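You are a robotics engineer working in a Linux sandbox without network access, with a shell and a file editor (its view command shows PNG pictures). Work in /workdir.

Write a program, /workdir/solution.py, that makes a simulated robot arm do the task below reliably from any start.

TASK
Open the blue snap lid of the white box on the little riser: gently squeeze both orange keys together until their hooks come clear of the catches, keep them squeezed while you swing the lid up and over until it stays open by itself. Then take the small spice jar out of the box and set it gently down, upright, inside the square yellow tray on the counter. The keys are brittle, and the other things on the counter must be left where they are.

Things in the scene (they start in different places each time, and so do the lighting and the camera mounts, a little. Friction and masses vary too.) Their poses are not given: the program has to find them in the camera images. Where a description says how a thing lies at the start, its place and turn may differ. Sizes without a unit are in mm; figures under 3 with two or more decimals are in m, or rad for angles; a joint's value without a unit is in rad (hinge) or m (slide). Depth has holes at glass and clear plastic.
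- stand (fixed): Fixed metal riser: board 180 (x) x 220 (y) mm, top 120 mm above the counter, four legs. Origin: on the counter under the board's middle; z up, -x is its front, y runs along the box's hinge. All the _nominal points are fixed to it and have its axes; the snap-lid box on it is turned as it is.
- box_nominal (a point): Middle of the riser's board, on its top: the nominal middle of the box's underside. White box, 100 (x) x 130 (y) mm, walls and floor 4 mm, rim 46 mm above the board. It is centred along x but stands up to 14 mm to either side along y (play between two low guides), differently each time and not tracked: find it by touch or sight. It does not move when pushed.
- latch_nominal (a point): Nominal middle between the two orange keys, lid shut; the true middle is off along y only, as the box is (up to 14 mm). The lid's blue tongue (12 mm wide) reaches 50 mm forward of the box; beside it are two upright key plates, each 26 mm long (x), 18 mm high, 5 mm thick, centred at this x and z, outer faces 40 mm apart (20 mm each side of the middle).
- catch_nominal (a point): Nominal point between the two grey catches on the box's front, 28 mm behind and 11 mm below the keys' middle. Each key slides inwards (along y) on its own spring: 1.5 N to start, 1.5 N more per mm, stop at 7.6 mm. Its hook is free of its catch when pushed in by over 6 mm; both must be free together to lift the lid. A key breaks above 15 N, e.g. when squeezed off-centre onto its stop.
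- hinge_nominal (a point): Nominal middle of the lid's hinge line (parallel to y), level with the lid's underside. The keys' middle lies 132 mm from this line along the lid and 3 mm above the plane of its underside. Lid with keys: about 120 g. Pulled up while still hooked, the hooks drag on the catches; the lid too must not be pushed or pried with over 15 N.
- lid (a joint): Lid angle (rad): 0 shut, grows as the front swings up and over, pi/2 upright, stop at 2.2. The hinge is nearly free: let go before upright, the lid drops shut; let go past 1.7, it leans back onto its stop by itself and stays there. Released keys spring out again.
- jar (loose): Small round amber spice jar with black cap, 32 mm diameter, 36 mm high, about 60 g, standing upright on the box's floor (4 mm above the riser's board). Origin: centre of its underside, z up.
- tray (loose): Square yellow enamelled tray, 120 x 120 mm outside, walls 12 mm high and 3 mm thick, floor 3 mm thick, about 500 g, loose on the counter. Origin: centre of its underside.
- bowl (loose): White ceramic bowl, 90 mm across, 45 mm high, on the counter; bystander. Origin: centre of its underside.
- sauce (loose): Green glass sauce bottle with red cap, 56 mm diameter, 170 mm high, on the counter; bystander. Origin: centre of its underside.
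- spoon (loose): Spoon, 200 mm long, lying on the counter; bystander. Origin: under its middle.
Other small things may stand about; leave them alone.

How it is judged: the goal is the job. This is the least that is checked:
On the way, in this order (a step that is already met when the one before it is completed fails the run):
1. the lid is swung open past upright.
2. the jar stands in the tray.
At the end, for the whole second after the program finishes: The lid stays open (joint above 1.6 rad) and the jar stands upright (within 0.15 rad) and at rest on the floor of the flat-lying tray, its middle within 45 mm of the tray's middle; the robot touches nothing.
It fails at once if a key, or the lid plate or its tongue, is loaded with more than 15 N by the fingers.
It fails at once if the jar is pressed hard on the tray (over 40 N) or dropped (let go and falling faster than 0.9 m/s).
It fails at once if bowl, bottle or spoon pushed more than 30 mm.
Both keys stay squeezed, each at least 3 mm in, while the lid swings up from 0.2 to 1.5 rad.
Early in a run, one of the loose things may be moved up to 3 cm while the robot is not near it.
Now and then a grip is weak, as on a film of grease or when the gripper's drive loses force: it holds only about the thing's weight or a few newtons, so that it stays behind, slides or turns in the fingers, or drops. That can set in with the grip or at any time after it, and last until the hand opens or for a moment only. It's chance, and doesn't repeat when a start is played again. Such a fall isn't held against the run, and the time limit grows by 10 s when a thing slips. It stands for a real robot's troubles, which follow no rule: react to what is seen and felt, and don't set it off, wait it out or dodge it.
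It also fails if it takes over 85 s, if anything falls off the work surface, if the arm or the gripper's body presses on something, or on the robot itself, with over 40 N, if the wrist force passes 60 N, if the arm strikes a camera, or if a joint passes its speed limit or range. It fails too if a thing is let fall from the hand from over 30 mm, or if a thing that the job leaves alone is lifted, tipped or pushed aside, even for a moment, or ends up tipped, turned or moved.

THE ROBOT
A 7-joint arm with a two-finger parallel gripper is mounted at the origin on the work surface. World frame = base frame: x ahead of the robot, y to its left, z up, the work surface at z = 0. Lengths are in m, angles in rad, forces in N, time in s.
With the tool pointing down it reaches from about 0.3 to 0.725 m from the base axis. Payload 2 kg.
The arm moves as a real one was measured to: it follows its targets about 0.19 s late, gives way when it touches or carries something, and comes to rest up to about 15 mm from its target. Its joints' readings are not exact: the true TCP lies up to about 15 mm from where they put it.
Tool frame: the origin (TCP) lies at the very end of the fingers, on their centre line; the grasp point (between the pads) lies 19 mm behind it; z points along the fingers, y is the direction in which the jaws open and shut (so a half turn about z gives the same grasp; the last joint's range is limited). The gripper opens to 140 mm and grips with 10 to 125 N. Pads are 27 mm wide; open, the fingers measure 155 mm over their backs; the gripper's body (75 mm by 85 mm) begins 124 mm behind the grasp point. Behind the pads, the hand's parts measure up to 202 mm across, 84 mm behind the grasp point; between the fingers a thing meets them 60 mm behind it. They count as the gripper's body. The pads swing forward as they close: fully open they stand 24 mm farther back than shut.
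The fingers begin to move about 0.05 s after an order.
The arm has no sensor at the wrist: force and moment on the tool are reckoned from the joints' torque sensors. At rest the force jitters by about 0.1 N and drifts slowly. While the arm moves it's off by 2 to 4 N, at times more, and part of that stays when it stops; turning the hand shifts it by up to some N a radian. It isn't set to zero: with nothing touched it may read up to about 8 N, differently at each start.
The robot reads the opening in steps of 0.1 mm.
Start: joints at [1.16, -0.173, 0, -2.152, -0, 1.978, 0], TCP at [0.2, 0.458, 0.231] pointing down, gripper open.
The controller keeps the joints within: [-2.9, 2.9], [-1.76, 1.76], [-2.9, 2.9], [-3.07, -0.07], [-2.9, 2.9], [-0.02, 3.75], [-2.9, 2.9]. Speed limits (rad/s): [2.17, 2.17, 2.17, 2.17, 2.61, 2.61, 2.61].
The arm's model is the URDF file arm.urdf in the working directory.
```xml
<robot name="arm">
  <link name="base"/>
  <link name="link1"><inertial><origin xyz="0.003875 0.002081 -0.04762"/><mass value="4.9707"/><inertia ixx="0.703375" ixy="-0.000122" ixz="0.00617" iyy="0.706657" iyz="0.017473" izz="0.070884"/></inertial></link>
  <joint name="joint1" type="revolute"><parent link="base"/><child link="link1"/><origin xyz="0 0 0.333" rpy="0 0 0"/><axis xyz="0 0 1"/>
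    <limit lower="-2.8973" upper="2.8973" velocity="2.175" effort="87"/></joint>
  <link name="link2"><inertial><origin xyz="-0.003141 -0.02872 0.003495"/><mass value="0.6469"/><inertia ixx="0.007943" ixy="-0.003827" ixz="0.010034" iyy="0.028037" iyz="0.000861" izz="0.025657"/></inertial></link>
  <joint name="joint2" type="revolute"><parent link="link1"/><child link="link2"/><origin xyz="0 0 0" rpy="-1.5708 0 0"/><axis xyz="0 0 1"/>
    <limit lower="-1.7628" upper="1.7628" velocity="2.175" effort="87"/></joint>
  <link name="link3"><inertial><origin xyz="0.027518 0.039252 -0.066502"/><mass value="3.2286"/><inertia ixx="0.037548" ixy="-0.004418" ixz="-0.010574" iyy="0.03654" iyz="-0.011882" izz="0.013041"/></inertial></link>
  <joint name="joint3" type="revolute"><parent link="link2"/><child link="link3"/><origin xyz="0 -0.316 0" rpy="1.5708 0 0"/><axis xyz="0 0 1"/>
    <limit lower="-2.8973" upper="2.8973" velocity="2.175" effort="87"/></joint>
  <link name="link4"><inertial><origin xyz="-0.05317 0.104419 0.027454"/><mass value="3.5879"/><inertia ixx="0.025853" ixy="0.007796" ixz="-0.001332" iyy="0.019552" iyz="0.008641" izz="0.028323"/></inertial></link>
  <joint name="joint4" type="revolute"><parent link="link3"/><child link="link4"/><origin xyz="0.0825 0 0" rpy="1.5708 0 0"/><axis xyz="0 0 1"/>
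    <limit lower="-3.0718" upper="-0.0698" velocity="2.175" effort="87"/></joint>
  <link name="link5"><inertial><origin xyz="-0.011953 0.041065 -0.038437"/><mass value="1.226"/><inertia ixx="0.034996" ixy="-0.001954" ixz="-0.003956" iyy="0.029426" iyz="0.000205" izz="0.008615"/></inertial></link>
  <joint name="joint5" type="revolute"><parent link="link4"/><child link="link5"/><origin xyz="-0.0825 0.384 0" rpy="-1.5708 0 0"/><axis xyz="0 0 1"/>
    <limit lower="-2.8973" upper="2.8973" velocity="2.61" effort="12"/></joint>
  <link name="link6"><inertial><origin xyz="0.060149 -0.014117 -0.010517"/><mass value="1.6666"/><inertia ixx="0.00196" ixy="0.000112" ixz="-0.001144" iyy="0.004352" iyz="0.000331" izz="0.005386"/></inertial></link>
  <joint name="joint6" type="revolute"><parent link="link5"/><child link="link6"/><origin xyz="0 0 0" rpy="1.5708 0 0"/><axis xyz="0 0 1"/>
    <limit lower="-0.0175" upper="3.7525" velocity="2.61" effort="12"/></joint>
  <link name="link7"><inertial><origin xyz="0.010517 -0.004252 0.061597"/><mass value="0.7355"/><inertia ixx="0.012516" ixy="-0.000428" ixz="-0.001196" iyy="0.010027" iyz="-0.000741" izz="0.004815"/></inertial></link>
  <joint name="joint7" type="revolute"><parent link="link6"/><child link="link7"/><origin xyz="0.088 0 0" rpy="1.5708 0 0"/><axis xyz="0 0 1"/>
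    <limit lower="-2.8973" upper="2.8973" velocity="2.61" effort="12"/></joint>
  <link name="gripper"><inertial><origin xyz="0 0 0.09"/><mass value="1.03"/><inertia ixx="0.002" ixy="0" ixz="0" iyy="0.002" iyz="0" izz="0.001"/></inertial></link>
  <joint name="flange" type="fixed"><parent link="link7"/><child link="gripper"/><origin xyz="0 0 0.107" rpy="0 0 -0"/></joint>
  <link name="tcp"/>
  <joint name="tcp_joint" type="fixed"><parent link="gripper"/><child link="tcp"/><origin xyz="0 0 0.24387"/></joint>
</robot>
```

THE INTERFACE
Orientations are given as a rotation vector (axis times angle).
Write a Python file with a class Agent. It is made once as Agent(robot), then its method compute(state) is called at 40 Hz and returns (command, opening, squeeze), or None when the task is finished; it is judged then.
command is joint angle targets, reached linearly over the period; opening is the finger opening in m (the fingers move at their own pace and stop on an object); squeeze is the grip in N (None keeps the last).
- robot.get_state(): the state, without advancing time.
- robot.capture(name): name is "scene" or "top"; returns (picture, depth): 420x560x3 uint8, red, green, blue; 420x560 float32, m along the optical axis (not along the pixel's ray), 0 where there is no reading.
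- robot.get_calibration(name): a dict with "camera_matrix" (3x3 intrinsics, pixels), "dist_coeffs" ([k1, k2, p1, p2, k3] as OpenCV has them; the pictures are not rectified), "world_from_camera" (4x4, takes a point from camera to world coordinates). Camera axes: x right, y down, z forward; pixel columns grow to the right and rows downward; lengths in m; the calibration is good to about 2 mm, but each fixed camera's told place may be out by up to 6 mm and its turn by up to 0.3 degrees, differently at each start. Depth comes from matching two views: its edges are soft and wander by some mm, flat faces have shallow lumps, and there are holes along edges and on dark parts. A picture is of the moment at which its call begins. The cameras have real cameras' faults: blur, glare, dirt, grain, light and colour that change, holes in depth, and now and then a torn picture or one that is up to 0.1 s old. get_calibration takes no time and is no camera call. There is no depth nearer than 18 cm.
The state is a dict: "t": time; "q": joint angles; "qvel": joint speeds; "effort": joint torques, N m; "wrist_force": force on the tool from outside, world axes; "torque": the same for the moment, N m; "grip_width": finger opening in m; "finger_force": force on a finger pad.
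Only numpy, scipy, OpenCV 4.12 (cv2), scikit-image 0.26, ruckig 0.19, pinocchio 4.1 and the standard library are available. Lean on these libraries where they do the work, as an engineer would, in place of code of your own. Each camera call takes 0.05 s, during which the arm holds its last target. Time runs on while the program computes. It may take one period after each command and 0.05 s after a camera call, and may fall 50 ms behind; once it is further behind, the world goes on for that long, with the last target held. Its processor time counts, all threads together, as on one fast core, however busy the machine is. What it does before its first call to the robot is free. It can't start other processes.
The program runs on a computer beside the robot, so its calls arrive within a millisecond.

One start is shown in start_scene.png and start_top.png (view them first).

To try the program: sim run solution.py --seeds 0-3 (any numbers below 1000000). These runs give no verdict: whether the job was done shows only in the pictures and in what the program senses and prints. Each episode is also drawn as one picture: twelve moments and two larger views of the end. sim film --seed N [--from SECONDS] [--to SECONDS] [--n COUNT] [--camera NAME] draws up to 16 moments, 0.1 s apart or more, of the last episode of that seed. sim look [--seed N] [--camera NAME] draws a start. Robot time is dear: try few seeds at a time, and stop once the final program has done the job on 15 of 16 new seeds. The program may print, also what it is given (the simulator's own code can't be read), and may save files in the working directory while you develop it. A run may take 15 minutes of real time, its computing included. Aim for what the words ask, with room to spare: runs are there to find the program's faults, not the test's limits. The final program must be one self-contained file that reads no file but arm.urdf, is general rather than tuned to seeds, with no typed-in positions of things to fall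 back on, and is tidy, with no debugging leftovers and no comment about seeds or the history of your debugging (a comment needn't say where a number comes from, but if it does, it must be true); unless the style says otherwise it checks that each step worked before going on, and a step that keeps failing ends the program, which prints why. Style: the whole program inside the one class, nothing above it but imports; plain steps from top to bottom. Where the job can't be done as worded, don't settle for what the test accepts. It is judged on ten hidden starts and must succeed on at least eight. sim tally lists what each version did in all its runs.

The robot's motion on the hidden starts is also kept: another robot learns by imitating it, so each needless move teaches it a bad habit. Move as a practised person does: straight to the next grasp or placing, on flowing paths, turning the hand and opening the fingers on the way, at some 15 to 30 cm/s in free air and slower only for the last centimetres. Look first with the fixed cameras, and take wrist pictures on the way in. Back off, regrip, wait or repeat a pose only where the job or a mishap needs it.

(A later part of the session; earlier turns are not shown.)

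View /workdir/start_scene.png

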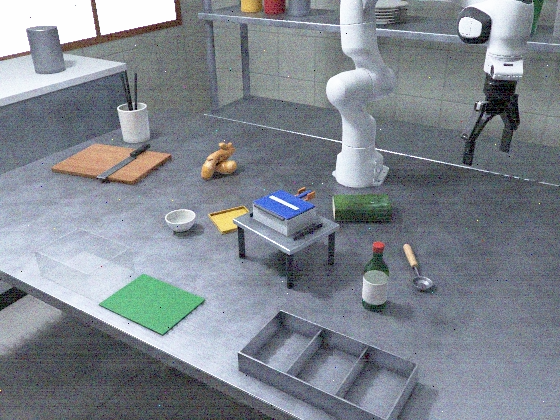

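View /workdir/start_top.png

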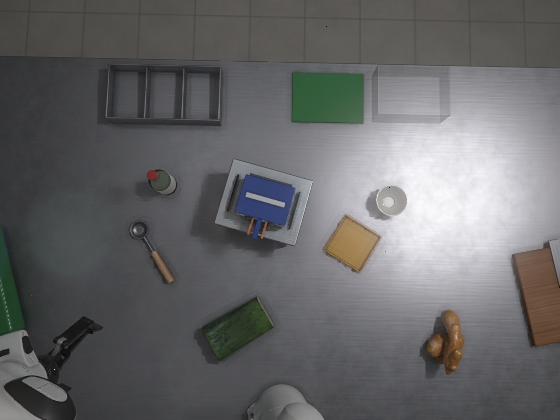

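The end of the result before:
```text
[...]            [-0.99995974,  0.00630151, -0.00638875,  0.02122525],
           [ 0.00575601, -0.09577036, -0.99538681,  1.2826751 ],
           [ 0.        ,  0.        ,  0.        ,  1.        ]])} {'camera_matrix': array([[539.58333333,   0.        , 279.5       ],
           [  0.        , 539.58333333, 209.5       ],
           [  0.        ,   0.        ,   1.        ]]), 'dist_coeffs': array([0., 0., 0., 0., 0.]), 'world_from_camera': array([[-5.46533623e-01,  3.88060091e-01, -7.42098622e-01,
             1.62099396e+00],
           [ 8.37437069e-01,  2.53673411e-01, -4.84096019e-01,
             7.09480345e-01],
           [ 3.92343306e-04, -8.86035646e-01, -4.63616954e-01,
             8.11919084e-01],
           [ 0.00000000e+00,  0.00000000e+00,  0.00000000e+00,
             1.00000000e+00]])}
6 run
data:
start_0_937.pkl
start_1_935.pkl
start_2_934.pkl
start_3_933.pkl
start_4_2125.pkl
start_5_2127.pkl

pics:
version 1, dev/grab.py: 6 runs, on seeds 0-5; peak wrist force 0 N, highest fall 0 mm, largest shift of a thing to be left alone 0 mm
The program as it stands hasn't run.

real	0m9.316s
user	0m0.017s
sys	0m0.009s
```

```bash
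cd /workdir; cd data; mv start_3_933.pkl s0.pkl; mv start_2_934.pkl s1.pkl; mv start_1_935.pkl s2.pkl; mv start_0_937.pkl s3.pkl; mv start_4_*.pkl s4.pkl; mv start_5_*.pkl s5.pkl; cd ..
cat > dev/v.py <<'E'
import pickle,cv2,numpy as np
for cam in ('top','scene'):
    ims=[pickle.load(open(f'data/s{i}.pkl','rb'))[cam][0][0] for i in range(6)]
    cv2.imwrite(f'pics/all_{cam}.png',np.vstack([np.hstack(ims[:3]),np.hstack(ims[3:])])[...,::-1])
E
python3 dev/v.py; python3 -c "import matplotlib; print(1)"; ls -R pics; python3 -c "import mujoco"
```

View /workdir/pics/all_top.png

View /workdir/pics/all_scene.png

```text
pics:
all_scene.png
all_top.png
Traceback (most recent call last):
  File "<string>", line 1, in <module>
    import matplotlib; print(1)
    ^^^^^^^^^^^^^^^^^
ModuleNotFoundError: No module named 'matplotlib'
```

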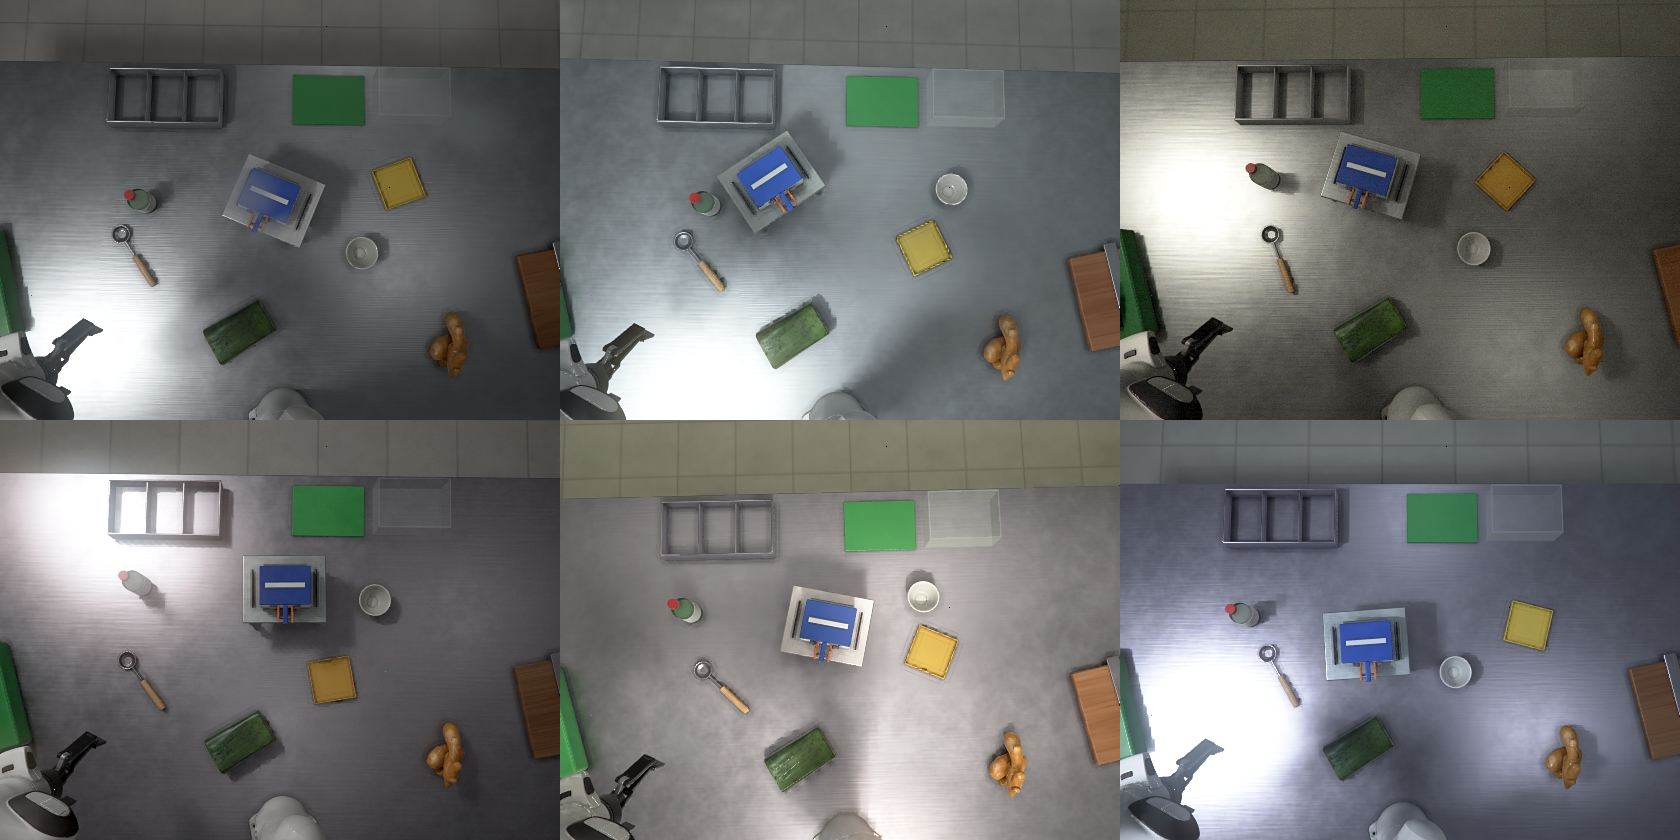

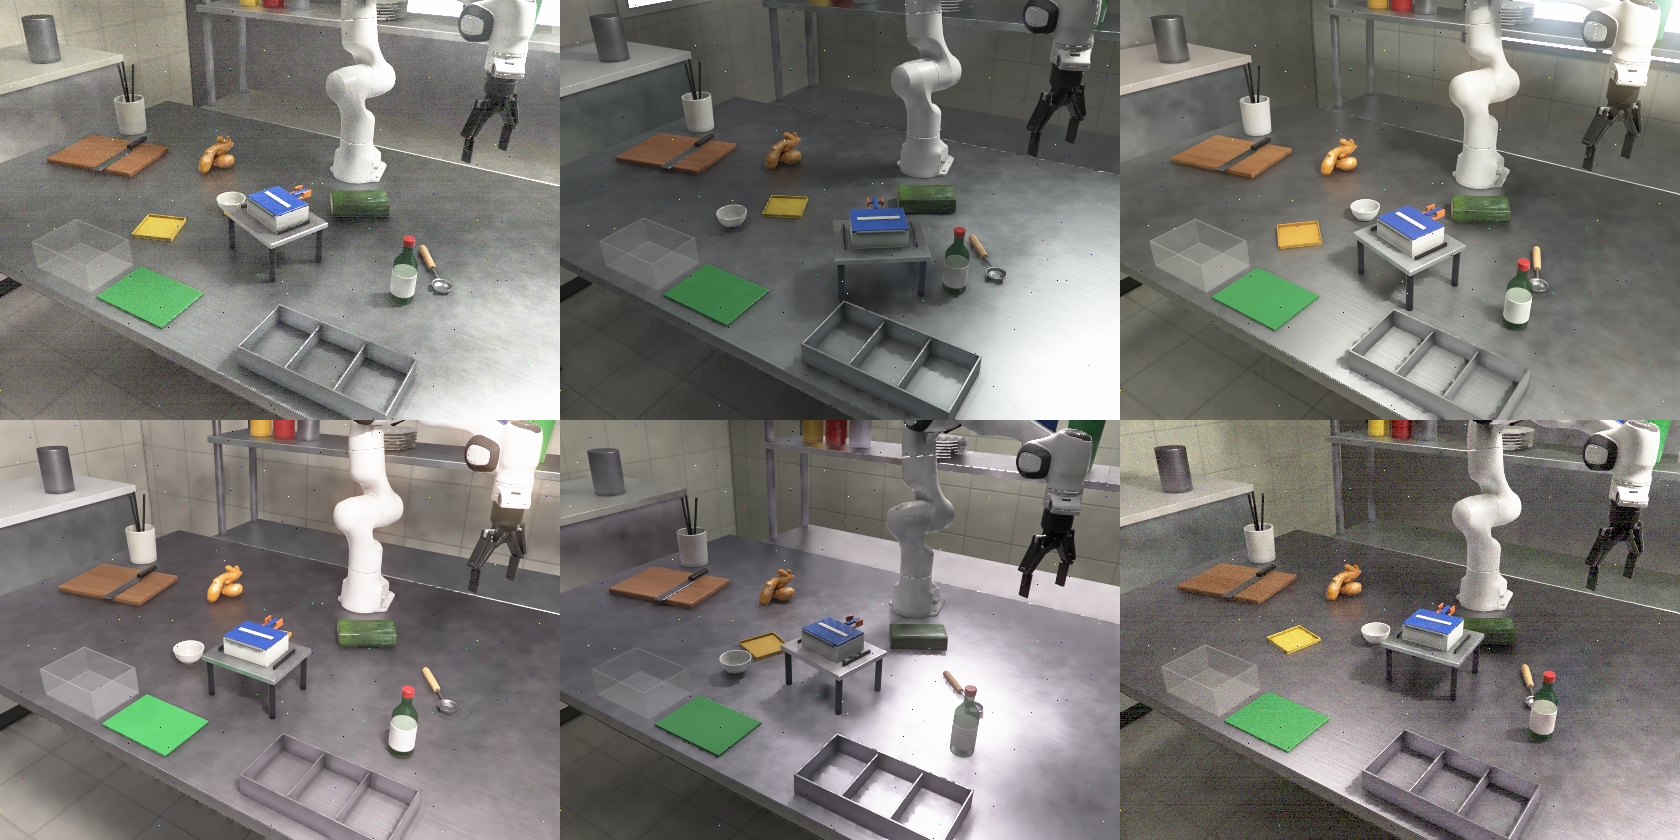

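```bash
cd /workdir; cat > dev/c.py <<'E'
import pickle,cv2,numpy as np
def load(i): return pickle.load(open(f'data/s{i}.pkl','rb'))
def cloud(dep,cal):
    K=cal['camera_matrix'];T=cal['world_from_camera']
    v,u=np.mgrid[:420,:560]
    P=np.stack([(u-K[0,2])/K[0,0]*dep,(v-K[1,2])/K[1,1]*dep,dep],-1)@T[:3,:3].T+T[:3,3]
    P[dep<=0]=np.nan
    return P
def proj(P,cal):
    K=cal['camera_matrix'];T=cal['world_from_camera']
    c=(np.asarray(P)-T[:3,3])@T[:3,:3]
    return c[...,:2]/c[...,2:]*[K[0,0],K[1,1]]+K[:2,2]
E
cat > dev/v.py <<'E'
import sys; sys.path.insert(0,'dev')
from c import *
rows=[]
for i in (0,1,3,5):
    d=load(i);row=[]
    for cam in ('top','scene'):
        im,dep=d[cam][0];cal=d[cam+'_cal']
        P=cloud(dep,cal)
        f=im.astype(float)
        m=(f[...,2]>1.4*f[...,0])&(f[...,2]>1.3*f[...,1])&(P[...,2]>.14)&(P[...,2]<.2)&(P[...,0]>.3)
        c=np.median(P[m],0); print(i,cam,c,m.sum(),P[m][:,2].std())
        t=(P[...,0]>.3)&(P[...,0]<.75)&(abs(P[...,1])<.4)&(abs(P[...,2])<.015)
        A=np.c_[P[t][:,:2]-[.5,0],np.ones(t.sum())]; print('  table',np.linalg.lstsq(A,P[t][:,2],rcond=None)[0])
        u,v=proj(c,cal).astype(int)
        sl=np.s_[v-45:v+55,u-55:u+55]
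        row.append(cv2.resize(im[sl][...,::-1],None,fx=4,fy=4,interpolation=cv2.INTER_CUBIC))
        z=np.clip((np.nan_to_num(P[sl][...,2],nan=0)-.10)/.1*255,0,255).astype(np.uint8)
        z=cv2.applyColorMap(z,cv2.COLORMAP_JET); z[dep[sl]<=0]=0
        row.append(cv2.resize(z,None,fx=4,fy=4,interpolation=cv2.INTER_NEAREST))
    rows.append(np.hstack(row))
cv2.imwrite('pics/z.png',np.vstack(rows))
E
python3 dev/v.py
```

View /workdir/pics/z.png

```text
0 top [0.57624487 0.03744825 0.17493791] 1650 0.0051770988565769775
  table [ 0.00021529 -0.00164497  0.00382987]
0 scene [0.59012481 0.05494712 0.17547676] 782 0.0054834734427661805
  table [-0.00100177  0.00024313  0.0040501 ]
1 top [0.62281224 0.1821865  0.16954316] 1984 0.005192953226749854
  table [-0.00017026  0.00322447 -0.00200326]
1 scene [0.63864467 0.17568924 0.16542109] 1042 0.003958590676460368
  table [ 0.00560973  0.00384625 -0.00575238]
3 top [ 6.30762523e-01 -1.51772390e-04  1.70051407e-01] 1820 0.005289143215346214
  table [-0.00222885 -0.0028073  -0.00087663]
3 scene [0.65111613 0.01091178 0.17019291] 865 0.004051711977468629
  table [-0.00289272 -0.00198528 -0.00171392]
5 top [0.50001925 0.09284036 0.17463762] 2003 0.006548719680400377
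  table [-0.00156982  0.00092565  0.00433808]
5 scene [0.523785   0.09702813 0.17621423] 738 0.0041667313664657596
  table [-0.00634586  0.00112849  0.00225646]
```

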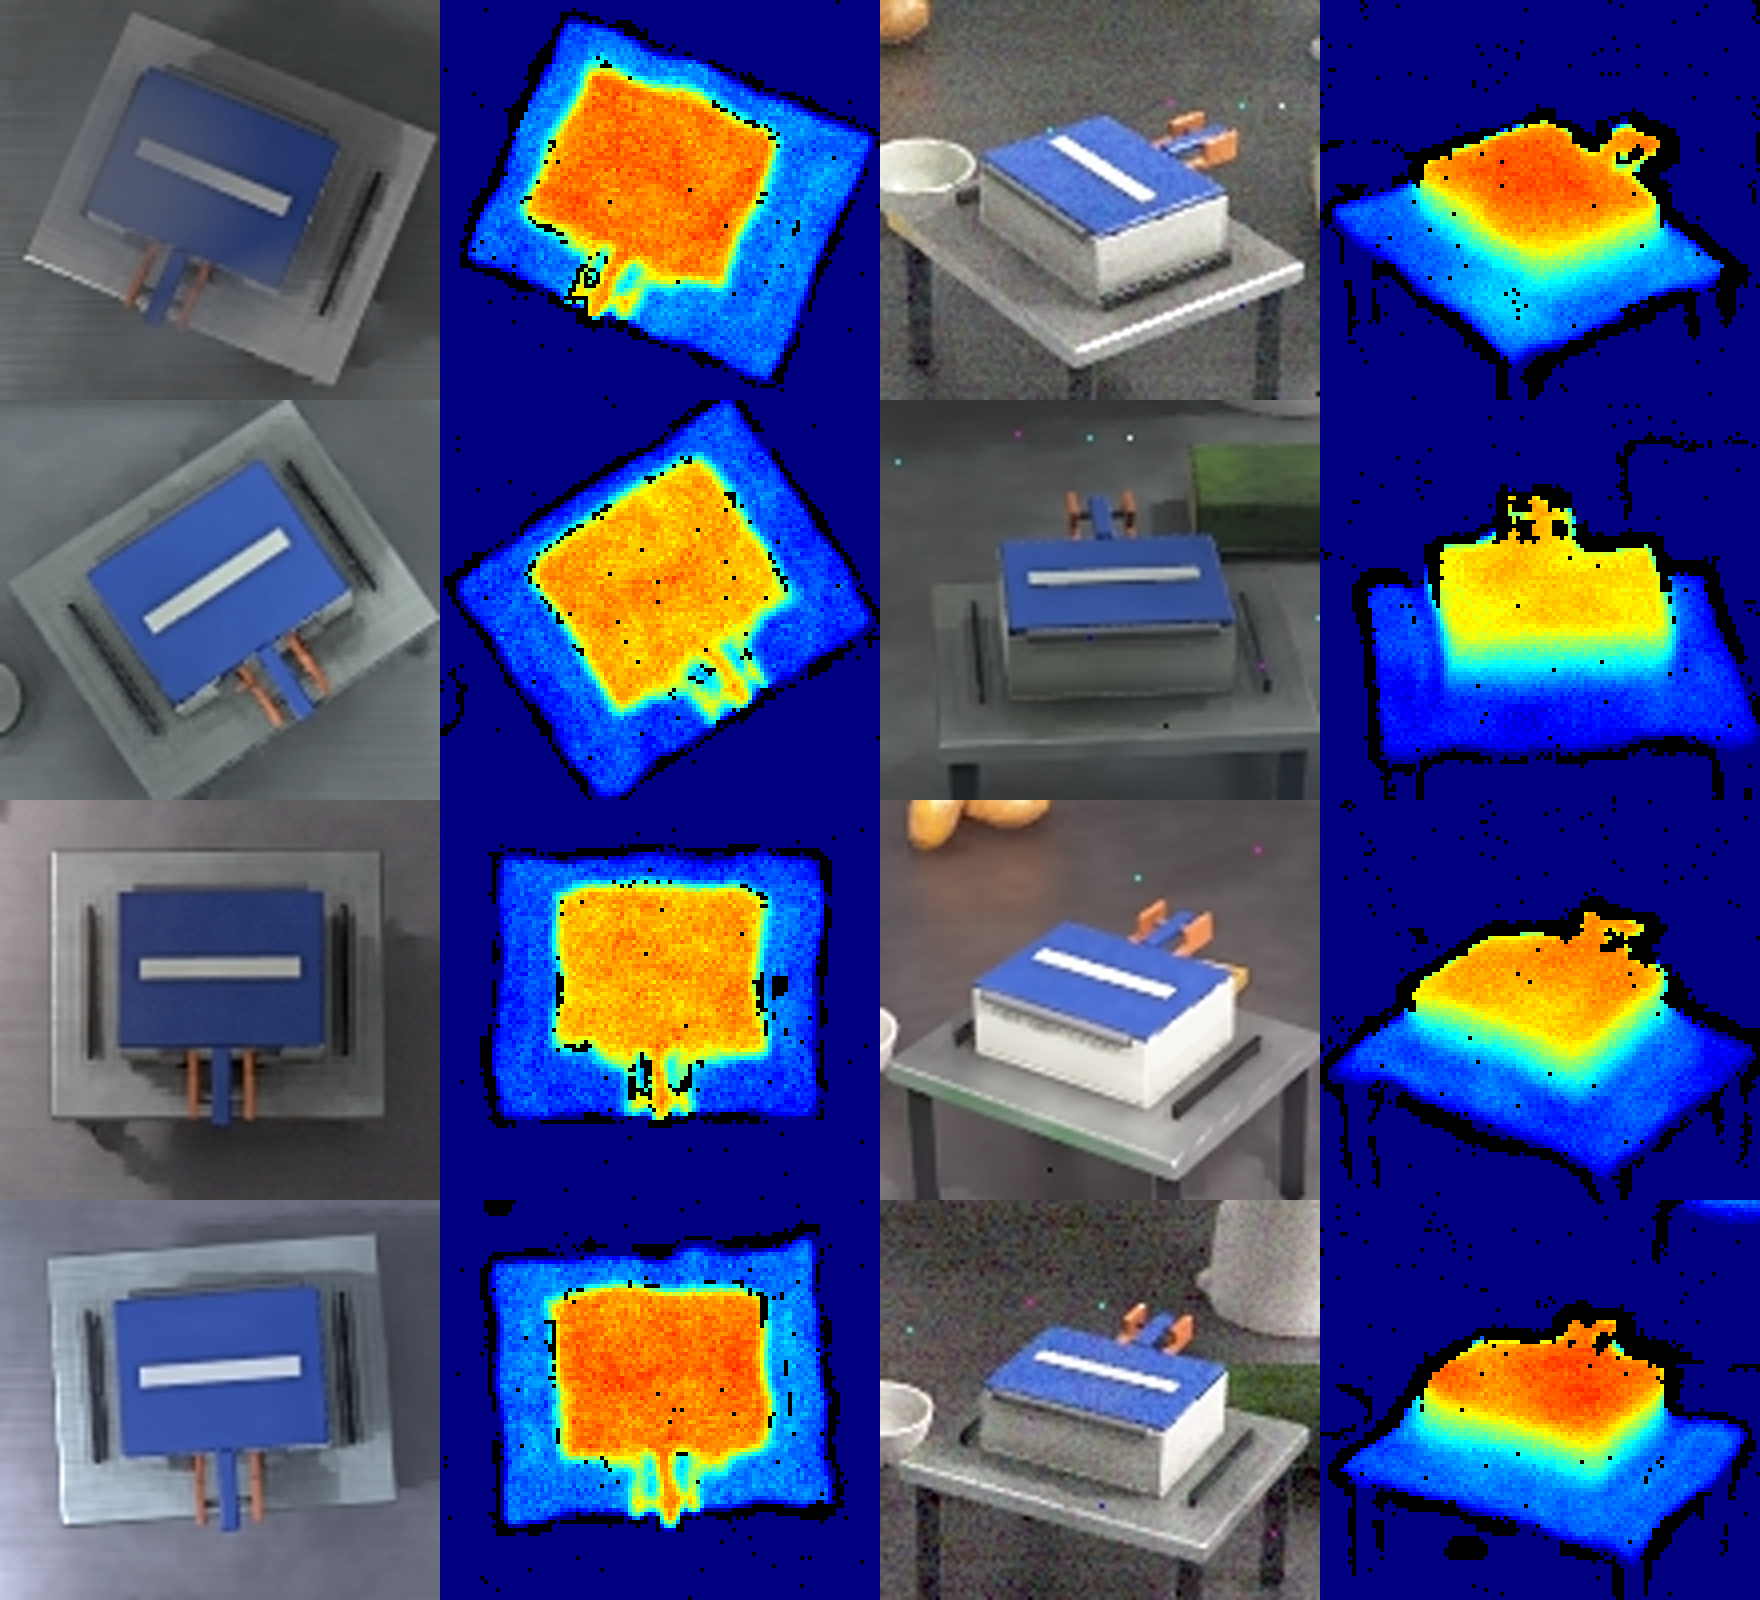

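```bash
cd /workdir; cat > dev/v.py <<'E'
import sys; sys.path.insert(0,'dev')
from c import *
rows=[];acc=[]
for i in range(6):
    d=load(i);cam='top'
    im=np.mean([x[0] for x in d[cam]],0).astype(np.float32);dep=d[cam][0][1];cal=d[cam+'_cal']
    P=cloud(dep,cal)
    t=(P[...,0]>.3)&(P[...,0]<.75)&(abs(P[...,1])<.4)&(abs(P[...,2])<.015)
    dz=np.median(P[t][:,2]); cal['world_from_camera'][2,3]-=dz; P[...,2]-=dz
    f=im
    m=(f[...,2]>1.3*f[...,0])&(f[...,2]>1.2*f[...,1])&(P[...,2]>.14)&(P[...,2]<.2)&(P[...,0]>.3)
    c=np.median(P[m],0)
    g=np.mgrid[-150:150:.5,-150:150:.5].transpose(1,2,0)/1000
    def rect(c,yaw):
        R=np.array([[np.cos(yaw),-np.sin(yaw)],[np.sin(yaw),np.cos(yaw)]])
        uv=proj(np.dstack([g@R.T+c[:2],np.full(g.shape[:2],.172)]),cal).astype(np.float32)
        return cv2.remap(im,uv[...,0],uv[...,1],cv2.INTER_CUBIC)
    r=rect(c,0); b=(r[...,2]-r[...,0])/(r.sum(-1)+1); mm=(b>.13).astype(np.uint8)
    mm=cv2.morphologyEx(mm,cv2.MORPH_CLOSE,np.ones((41,41)));mm=cv2.morphologyEx(mm,cv2.MORPH_OPEN,cv2.getStructuringElement(cv2.MORPH_ELLIPSE,(41,41)))
    (a,b_),(w,h),an=cv2.minAreaRect(g[mm>0].astype(np.float32)*1000)
    if w>h: w,h,an=h,w,an-90
    an=(an+90)%180-90
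    c[:2]+=[a/1000,b_/1000]; print(i,c,w,h,an)
    r=rect(c,np.radians(an)); acc.append(r)
out=[]
for r in acc:
    r=np.clip(r*170/np.percentile(r,95),0,255).astype(np.uint8)[60:460,130:470].copy()
    r=cv2.resize(r,None,fx=1.5,fy=1.5)
    for x in (-100,-82,-50,0,50): cv2.line(r,(0,int((x+120)*3)),(510,int((x+120)*3)),(0,255,0),1)
    for y in (-65,-20,20,65): cv2.line(r,(int((y+85)*3),0),(int((y+85)*3),600),(0,255,0),1)
    out.append(r)
cv2.imwrite('pics/z.png',np.vstack([np.hstack(out[:3]),np.hstack(out[3:])])[...,::-1])
E
python3 dev/v.py
cat > dev/k.py <<'E'
import numpy as np, pinocchio as pin
from scipy.spatial.transform import Rotation as Rot
m=pin.buildModelFromUrdf('arm.urdf');D=m.createData();F=m.getFrameId('tcp')
q0=np.array([0,-.173,0,-2.152,0,1.978,0])
def R(yaw,ph): return Rot.from_euler('ZY',[yaw,-ph]).as_matrix()@np.diag([1,-1,-1.])
def ik(p,Rr,q):
    q=q.copy()
    for _ in range(200):
        pin.framesForwardKinematics(m,D,q);M=D.oMf[F]
        e=np.r_[p-M.translation,pin.log3(Rr@M.rotation.T)]
        J=pin.computeFrameJacobian(m,D,q,F,pin.LOCAL_WORLD_ALIGNED)
        Ji=J.T@np.linalg.inv(J@J.T+1e-4*np.eye(6))
        q+=np.clip(Ji@e+(np.eye(7)-Ji@J)@(.1*(q0-q)*[0,0,1,0,0,0,0]),-.2,.2)
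    return q,np.linalg.norm(e)
if __name__=='__main__':
  np.set_printoptions(precision=2,suppress=True)
  pin.framesForwardKinematics(m,D,q0);print(D.oMf[F])
  for c,yaw in (((.48,.1),0),((.48,.1),-.5),((.48,-.1),.5),((.65,.18),.5),((.66,0),0),((.65,.18),-.5)):
    for ph in (25,35,45):
        print(c,yaw,ph)
        u=np.array([np.cos(yaw),np.sin(yaw),0]);q=q0
        for th,back in ((0,.05),(0,0),(1.9,0)):
            Rr=R(yaw,np.radians(ph))
            p=np.r_[c,.166]+u*(.05-.132*np.cos(th))+[0,0,.132*np.sin(th)]+Rr[:,2]*(.015-back)
            q,e=ik(p,Rr,q);print('   ',q,round(e,4))
E
python3 dev/k.py
```

View /workdir/pics/z.png

```text
0 [0.5741277  0.0453958  0.17108542] 110.22405242919922 129.74179077148438 -21.104835510253906
1 [0.61954838 0.17699844 0.17174955] 120.43695831298828 141.40330505371094 35.412166595458984
2 [0.6295812  0.12644103 0.17078425] 109.41495513916016 132.63575744628906 -16.305091857910156
3 [6.31915004e-01 2.36005081e-04 1.70992473e-01] 115.42084503173828 130.16416931152344 1.005086064338684
4 [0.57328558 0.03732688 0.1704214 ] 104.66138458251953 129.05447387695312 -12.449996948242188
5 [0.50449511 0.08653817 0.17037864] 108.00688171386719 145.3081512451172 3.8691844940185547
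  R =
    0.999999  1.26093e-06       -0.001
 1.26816e-06           -1  7.23548e-06
      -0.001 -7.23675e-06    -0.999999
  p =     0.49972 4.60637e-06    0.230815

(0.48, 0.1) 0 25
    [ 0.34 -0.93  0.   -2.98 -0.22  2.46  0.49] 0.0
    [ 0.29 -0.74  0.   -3.01 -0.28  2.67  0.52] 0.0
    [ 0.21 -0.31 -0.   -2.35 -0.14  2.46  0.3 ] 0.0
(0.48, 0.1) 0 35
    [ 0.37 -1.14  0.   -3.17 -0.4   2.58  0.65] 0.0
    [ 0.25 -0.84  0.   -3.16 -0.57  2.88  0.76] 0.0
    [ 0.2  -0.4  -0.   -2.54 -0.28  2.72  0.43] 0.0
(0.48, 0.1) 0 45
    [ 0.39 -1.38  0.   -3.36 -0.6   2.65  0.83] 0.0
    [ 0.03 -0.84  0.06 -3.19 -1.33  3.12  1.41] 0.0
    [ 0.14 -0.44 -0.   -2.68 -0.66  2.98  0.75] 0.0
(0.48, 0.1) -0.5 25
    [ 0.61 -0.61  0.   -2.73 -0.51  2.26  1.41] 0.0
    [ 0.53 -0.49 -0.   -2.77 -0.58  2.42  1.44] 0.0
    [ 0.23 -0.29 -0.   -2.3  -0.39  2.3   0.94] 0.0
(0.48, 0.1) -0.5 35
    [ 0.74 -0.63  0.   -2.8  -0.76  2.23  1.7 ] 0.0
    [ 0.62 -0.51 -0.   -2.82 -0.87  2.4   1.76] 0.0
    [ 0.26 -0.36 -0.   -2.43 -0.65  2.43  1.19] 0.0
(0.48, 0.1) -0.5 45
    [ 0.89 -0.6   0.   -2.85 -0.98  2.15  1.99] 0.0
    [ 0.74 -0.48 -0.   -2.85 -1.12  2.3   2.06] 0.0
    [ 0.3  -0.41 -0.   -2.53 -0.98  2.48  1.49] 0.0
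(0.48, -0.1) 0.5 25
    [-0.61 -0.61 -0.   -2.73  0.51  2.26 -1.41] 0.0
    [-0.53 -0.49  0.   -2.77  0.58  2.42 -1.44] 0.0
    [-0.23 -0.29  0.   -2.3   0.39  2.3  -0.94] 0.0
(0.48, -0.1) 0.5 35
    [-0.74 -0.63 -0.   -2.8   0.76  2.23 -1.7 ] 0.0
    [-0.62 -0.51  0.   -2.82  0.87  2.4  -1.76] 0.0
    [-0.26 -0.36  0.   -2.43  0.65  2.43 -1.19] 0.0
(0.48, -0.1) 0.5 45
    [-0.89 -0.6  -0.   -2.85  0.98  2.15 -1.99] 0.0
    [-0.74 -0.48  0.   -2.85  1.12  2.3  -2.06] 0.0
    [-0.3  -0.41  0.   -2.53  0.98  2.48 -1.49] 0.0
(0.65, 0.18) 0.5 25
    [ 0.19 -0.23 -0.   -2.48  0.28  2.65 -0.53] 0.0
    [ 0.22 -0.09 -0.   -2.46  0.33  2.77 -0.57] 0.0
    [ 0.27  0.25  0.   -1.68  0.14  2.35 -0.31] 0.0
(0.65, 0.18) 0.5 35
    [ 0.23 -0.3  -0.   -2.64  0.66  2.89 -0.87] 0.0
    [ 0.28 -0.12 -0.   -2.56  0.89  2.98 -1.06] 0.0
    [ 0.27  0.15  0.   -1.92  0.28  2.65 -0.44] 0.0
(0.65, 0.18) 0.5 45
    [ 0.29 -0.3  -0.   -2.66  1.52  2.99 -1.67] 0.0
    [ 0.3  -0.1  -0.   -2.51  1.83  3.   -1.97] 0.0
    [ 0.31  0.11 -0.   -2.08  0.66  2.92 -0.78] 0.0
(0.66, 0) 0 25
    [-0.   -0.3  -0.   -2.56 -0.    2.7   0.  ] 0.0
    [-0.   -0.15  0.   -2.54 -0.    2.83  0.  ] 0.0
    [-0.    0.2   0.   -1.75 -0.    2.39  0.  ] 0.0
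(0.66, 0) 0 35
    [-0.   -0.37 -0.   -2.76 -0.    3.01  0.  ] 0.0
    [-0.   -0.18  0.   -2.71 -0.    3.14  0.  ] 0.0
    [-0.    0.1  -0.   -2.   -0.    2.71  0.  ] 0.0
(0.66, 0) 0 45
    [-0.   -0.35  0.   -2.93 -0.    3.37  0.  ] 0.0
    [-0.   -0.12  0.   -2.83  0.    3.5  -0.  ] 0.0
    [-0.    0.06  0.   -2.19 -0.    3.04  0.  ] 0.0
(0.65, 0.18) -0.5 25
    [ 0.54 -0.02  0.   -2.17 -0.52  2.31  1.37] 0.0
    [ 0.5   0.07 -0.   -2.18 -0.57  2.42  1.4 ] 0.0
    [ 0.3   0.28 -0.   -1.61 -0.37  2.17  0.96] 0.0
(0.65, 0.18) -0.5 35
    [ 0.62 -0.04  0.   -2.26 -0.8   2.34  1.65] 0.0
    [ 0.55  0.06 -0.   -2.25 -0.87  2.43  1.7 ] 0.0
    [ 0.33  0.2  -0.   -1.79 -0.62  2.33  1.18] 0.0
(0.65, 0.18) -0.5 45
    [ 0.7  -0.03  0.   -2.32 -1.07  2.29  1.94] 0.0
    [ 0.62  0.07 -0.   -2.29 -1.16  2.37  1.99] 0.0
    [ 0.35  0.15 -0.   -1.91 -0.93  2.41  1.46] 0.0
```

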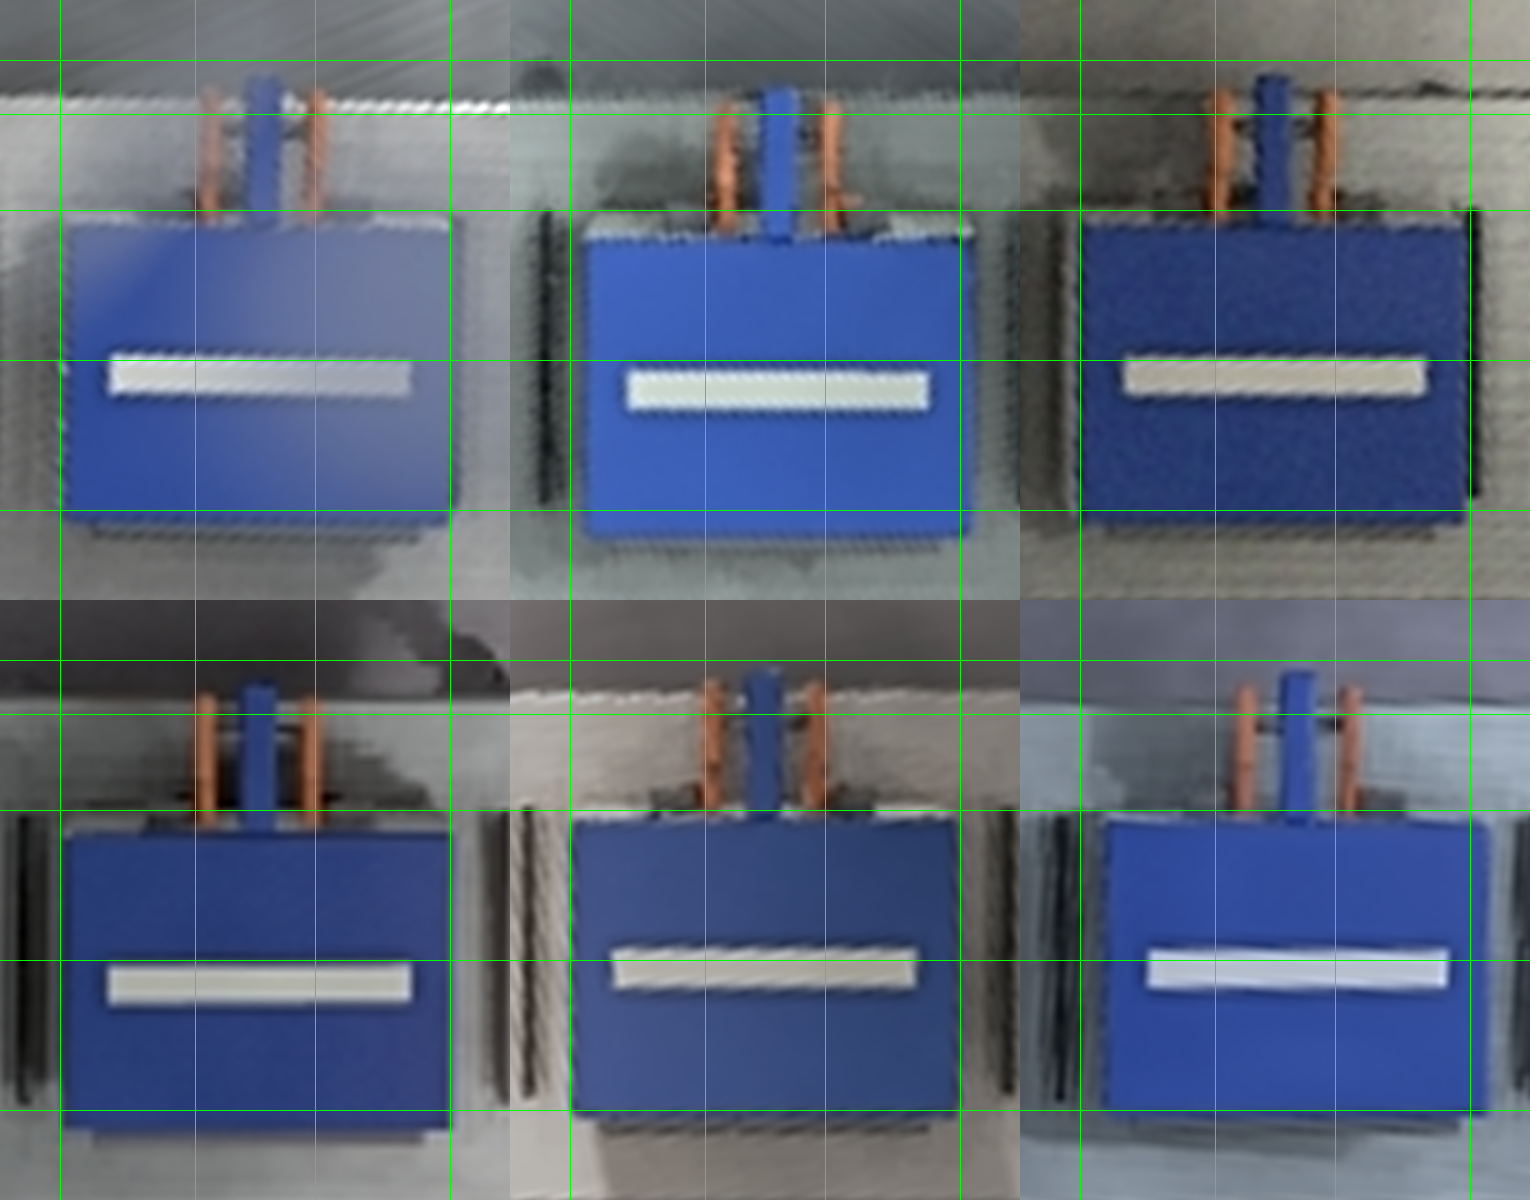

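```bash
cd /workdir; cat > dev/e1.py <<'E'
import numpy as np, pickle, cv2, pinocchio as pin
from scipy.spatial.transform import Rotation as Rot
from scipy.optimize import least_squares
from scipy import ndimage
class Agent:
    def __init__(s, robot):
        s.m=pin.buildModelFromUrdf('arm.urdf');s.D=s.m.createData();s.F=s.m.getFrameId('tcp')
        s.r=robot; s.g=s.run(); s.log=[]; s.pics=[]; s.op=.14; s.sq=12
    def compute(s,st):
        s.st=st
        try: next(s.g)
        except StopIteration:
            pickle.dump(dict(log=s.log,pics=s.pics,cal=s.cal,lid=s.lid),open('data/e1_%d.pkl'%(s.lid[0]*1e4),'wb')); print(s.lid); return None
        s.log.append(dict(st,cmd=s.q.copy(),pose=s.pose.copy(),op=s.op))
        return s.q,s.op,s.sq
    def R(s,yaw,ph): return Rot.from_euler('ZY',[yaw,-ph]).as_matrix()@np.diag([1,-1,-1.])
    def ik(s,pose,q):
        q=q.copy();Rr=s.R(*pose[3:])
        for _ in range(4):
            pin.framesForwardKinematics(s.m,s.D,q);M=s.D.oMf[s.F]
            e=np.r_[pose[:3]-M.translation,pin.log3(Rr@M.rotation.T)]
            J=pin.computeFrameJacobian(s.m,s.D,q,s.F,pin.LOCAL_WORLD_ALIGNED)
            q+=J.T@np.linalg.solve(J@J.T+1e-4*np.eye(6),e)
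        return q
    def move(s,goal,T,op=None):
        a=s.pose.copy();n=int(T*40);o=s.op
        for i in range(1,n+1):
            x=i/n;x=x**3*(10-15*x+6*x*x)
            s.pose=a+(goal-a)*x; s.q=s.ik(s.pose,s.q)
            if op is not None: s.op=o+(op-o)*x
            yield
    def wait(s,T):
        for i in range(int(T*40)): yield
    def snap(s):
        for n in ('top','scene'):
            st=s.r.get_state(); s.pics.append((n,st,s.r.capture(n)))
    def run(s):
        s.cal={n:s.r.get_calibration(n) for n in ('top','scene')}
        s.snap()
        im,dep=s.pics[0][2];cal=s.cal['top'];K=cal['camera_matrix'];T=cal['world_from_camera']
        v,u=np.mgrid[:420,:560]
        ray=np.stack([(u-K[0,2])/K[0,0],(v-K[1,2])/K[1,1],np.ones(u.shape)],-1)@T[:3,:3].T
        z=T[2,3]+ray[...,2]*dep;f=im.astype(float)
        m=(f[...,2]>1.35*f[...,0])&(z>.155)&(z<.19)
        lab,n=ndimage.label(m);m=lab==np.argmax(np.bincount(lab[m]))
        m=cv2.morphologyEx(ndimage.binary_fill_holes(m).astype(np.uint8),cv2.MORPH_OPEN,np.ones((9,9)))>0
        P=T[:2,3]+ray[m][:,:2]*((.171-T[2,3])/ray[m][:,2:])
        (a,b),(w,h),an=cv2.minAreaRect(P.astype(np.float32)*1000)
        if w>h: an-=90
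        yaw=np.radians((an+90)%180-90);s.lid=np.array([a/1000,b/1000,yaw])
        s.q=s.st['q'].copy();pin.framesForwardKinematics(s.m,s.D,s.q);M=s.D.oMf[s.F]
        s.pose=np.r_[M.translation,1.16,0]
        ux=np.array([np.cos(yaw),np.sin(yaw),0]);uy=np.array([-ux[1],ux[0],0])
        key=np.r_[s.lid[:2],.169]-.082*ux; ph=np.radians(28); ax=s.R(yaw,ph)[:,2]
        yield from s.move(np.r_[key-.06*ax,yaw,ph],2.6,.07)
        yield from s.wait(.8); s.snap()
        yield from s.move(np.r_[key-.03*ax,yaw,ph],.7)
        yield from s.wait(.8); s.snap()
        p=s.pose.copy()
        for d in (uy,-uy,np.array([0,0,1.]),ux):
            yield from s.move(p+np.r_[d*.012,0,0],1.5)
            yield from s.wait(.4)
        yield from s.move(p+np.r_[0,0,.03,0,0],.8,.027)
        yield from s.wait(.6); s.snap()
        yield from s.move(np.r_[key+.14*ux+[0,0,.14],yaw,ph],2.,.027)
        yield from s.wait(.6); s.snap()
E
sim run dev/e1.py --seeds 1,5; ls data pics
```

```text
seed 1: ran (18.3 s)
  peaks (forces smoothed over 0.04 s; joint_speed as a share of its limit): {'wrist_N': 0.96, 'joint_speed': 0.25}
  printed:
    [0.62291541 0.18337581 0.60202834]
seed 5: ran (18.3 s)
  peaks (forces smoothed over 0.04 s; joint_speed as a share of its limit): {'wrist_N': 0.81, 'joint_speed': 0.32}
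  printed:
    [0.50621741 0.09323061 0.00548384]
seed 1 drawn, picture: /workdir/pics/film_8_1.png
seed 5 drawn, picture: /workdir/pics/film_8_5.png
2 run
data:
e1_5062.pkl
e1_6229.pkl
s0.pkl
s1.pkl
s2.pkl
s3.pkl
s4.pkl
s5.pkl

pics:
all_scene.png
all_top.png
film_8_1.png
film_8_5.png
z.png
```

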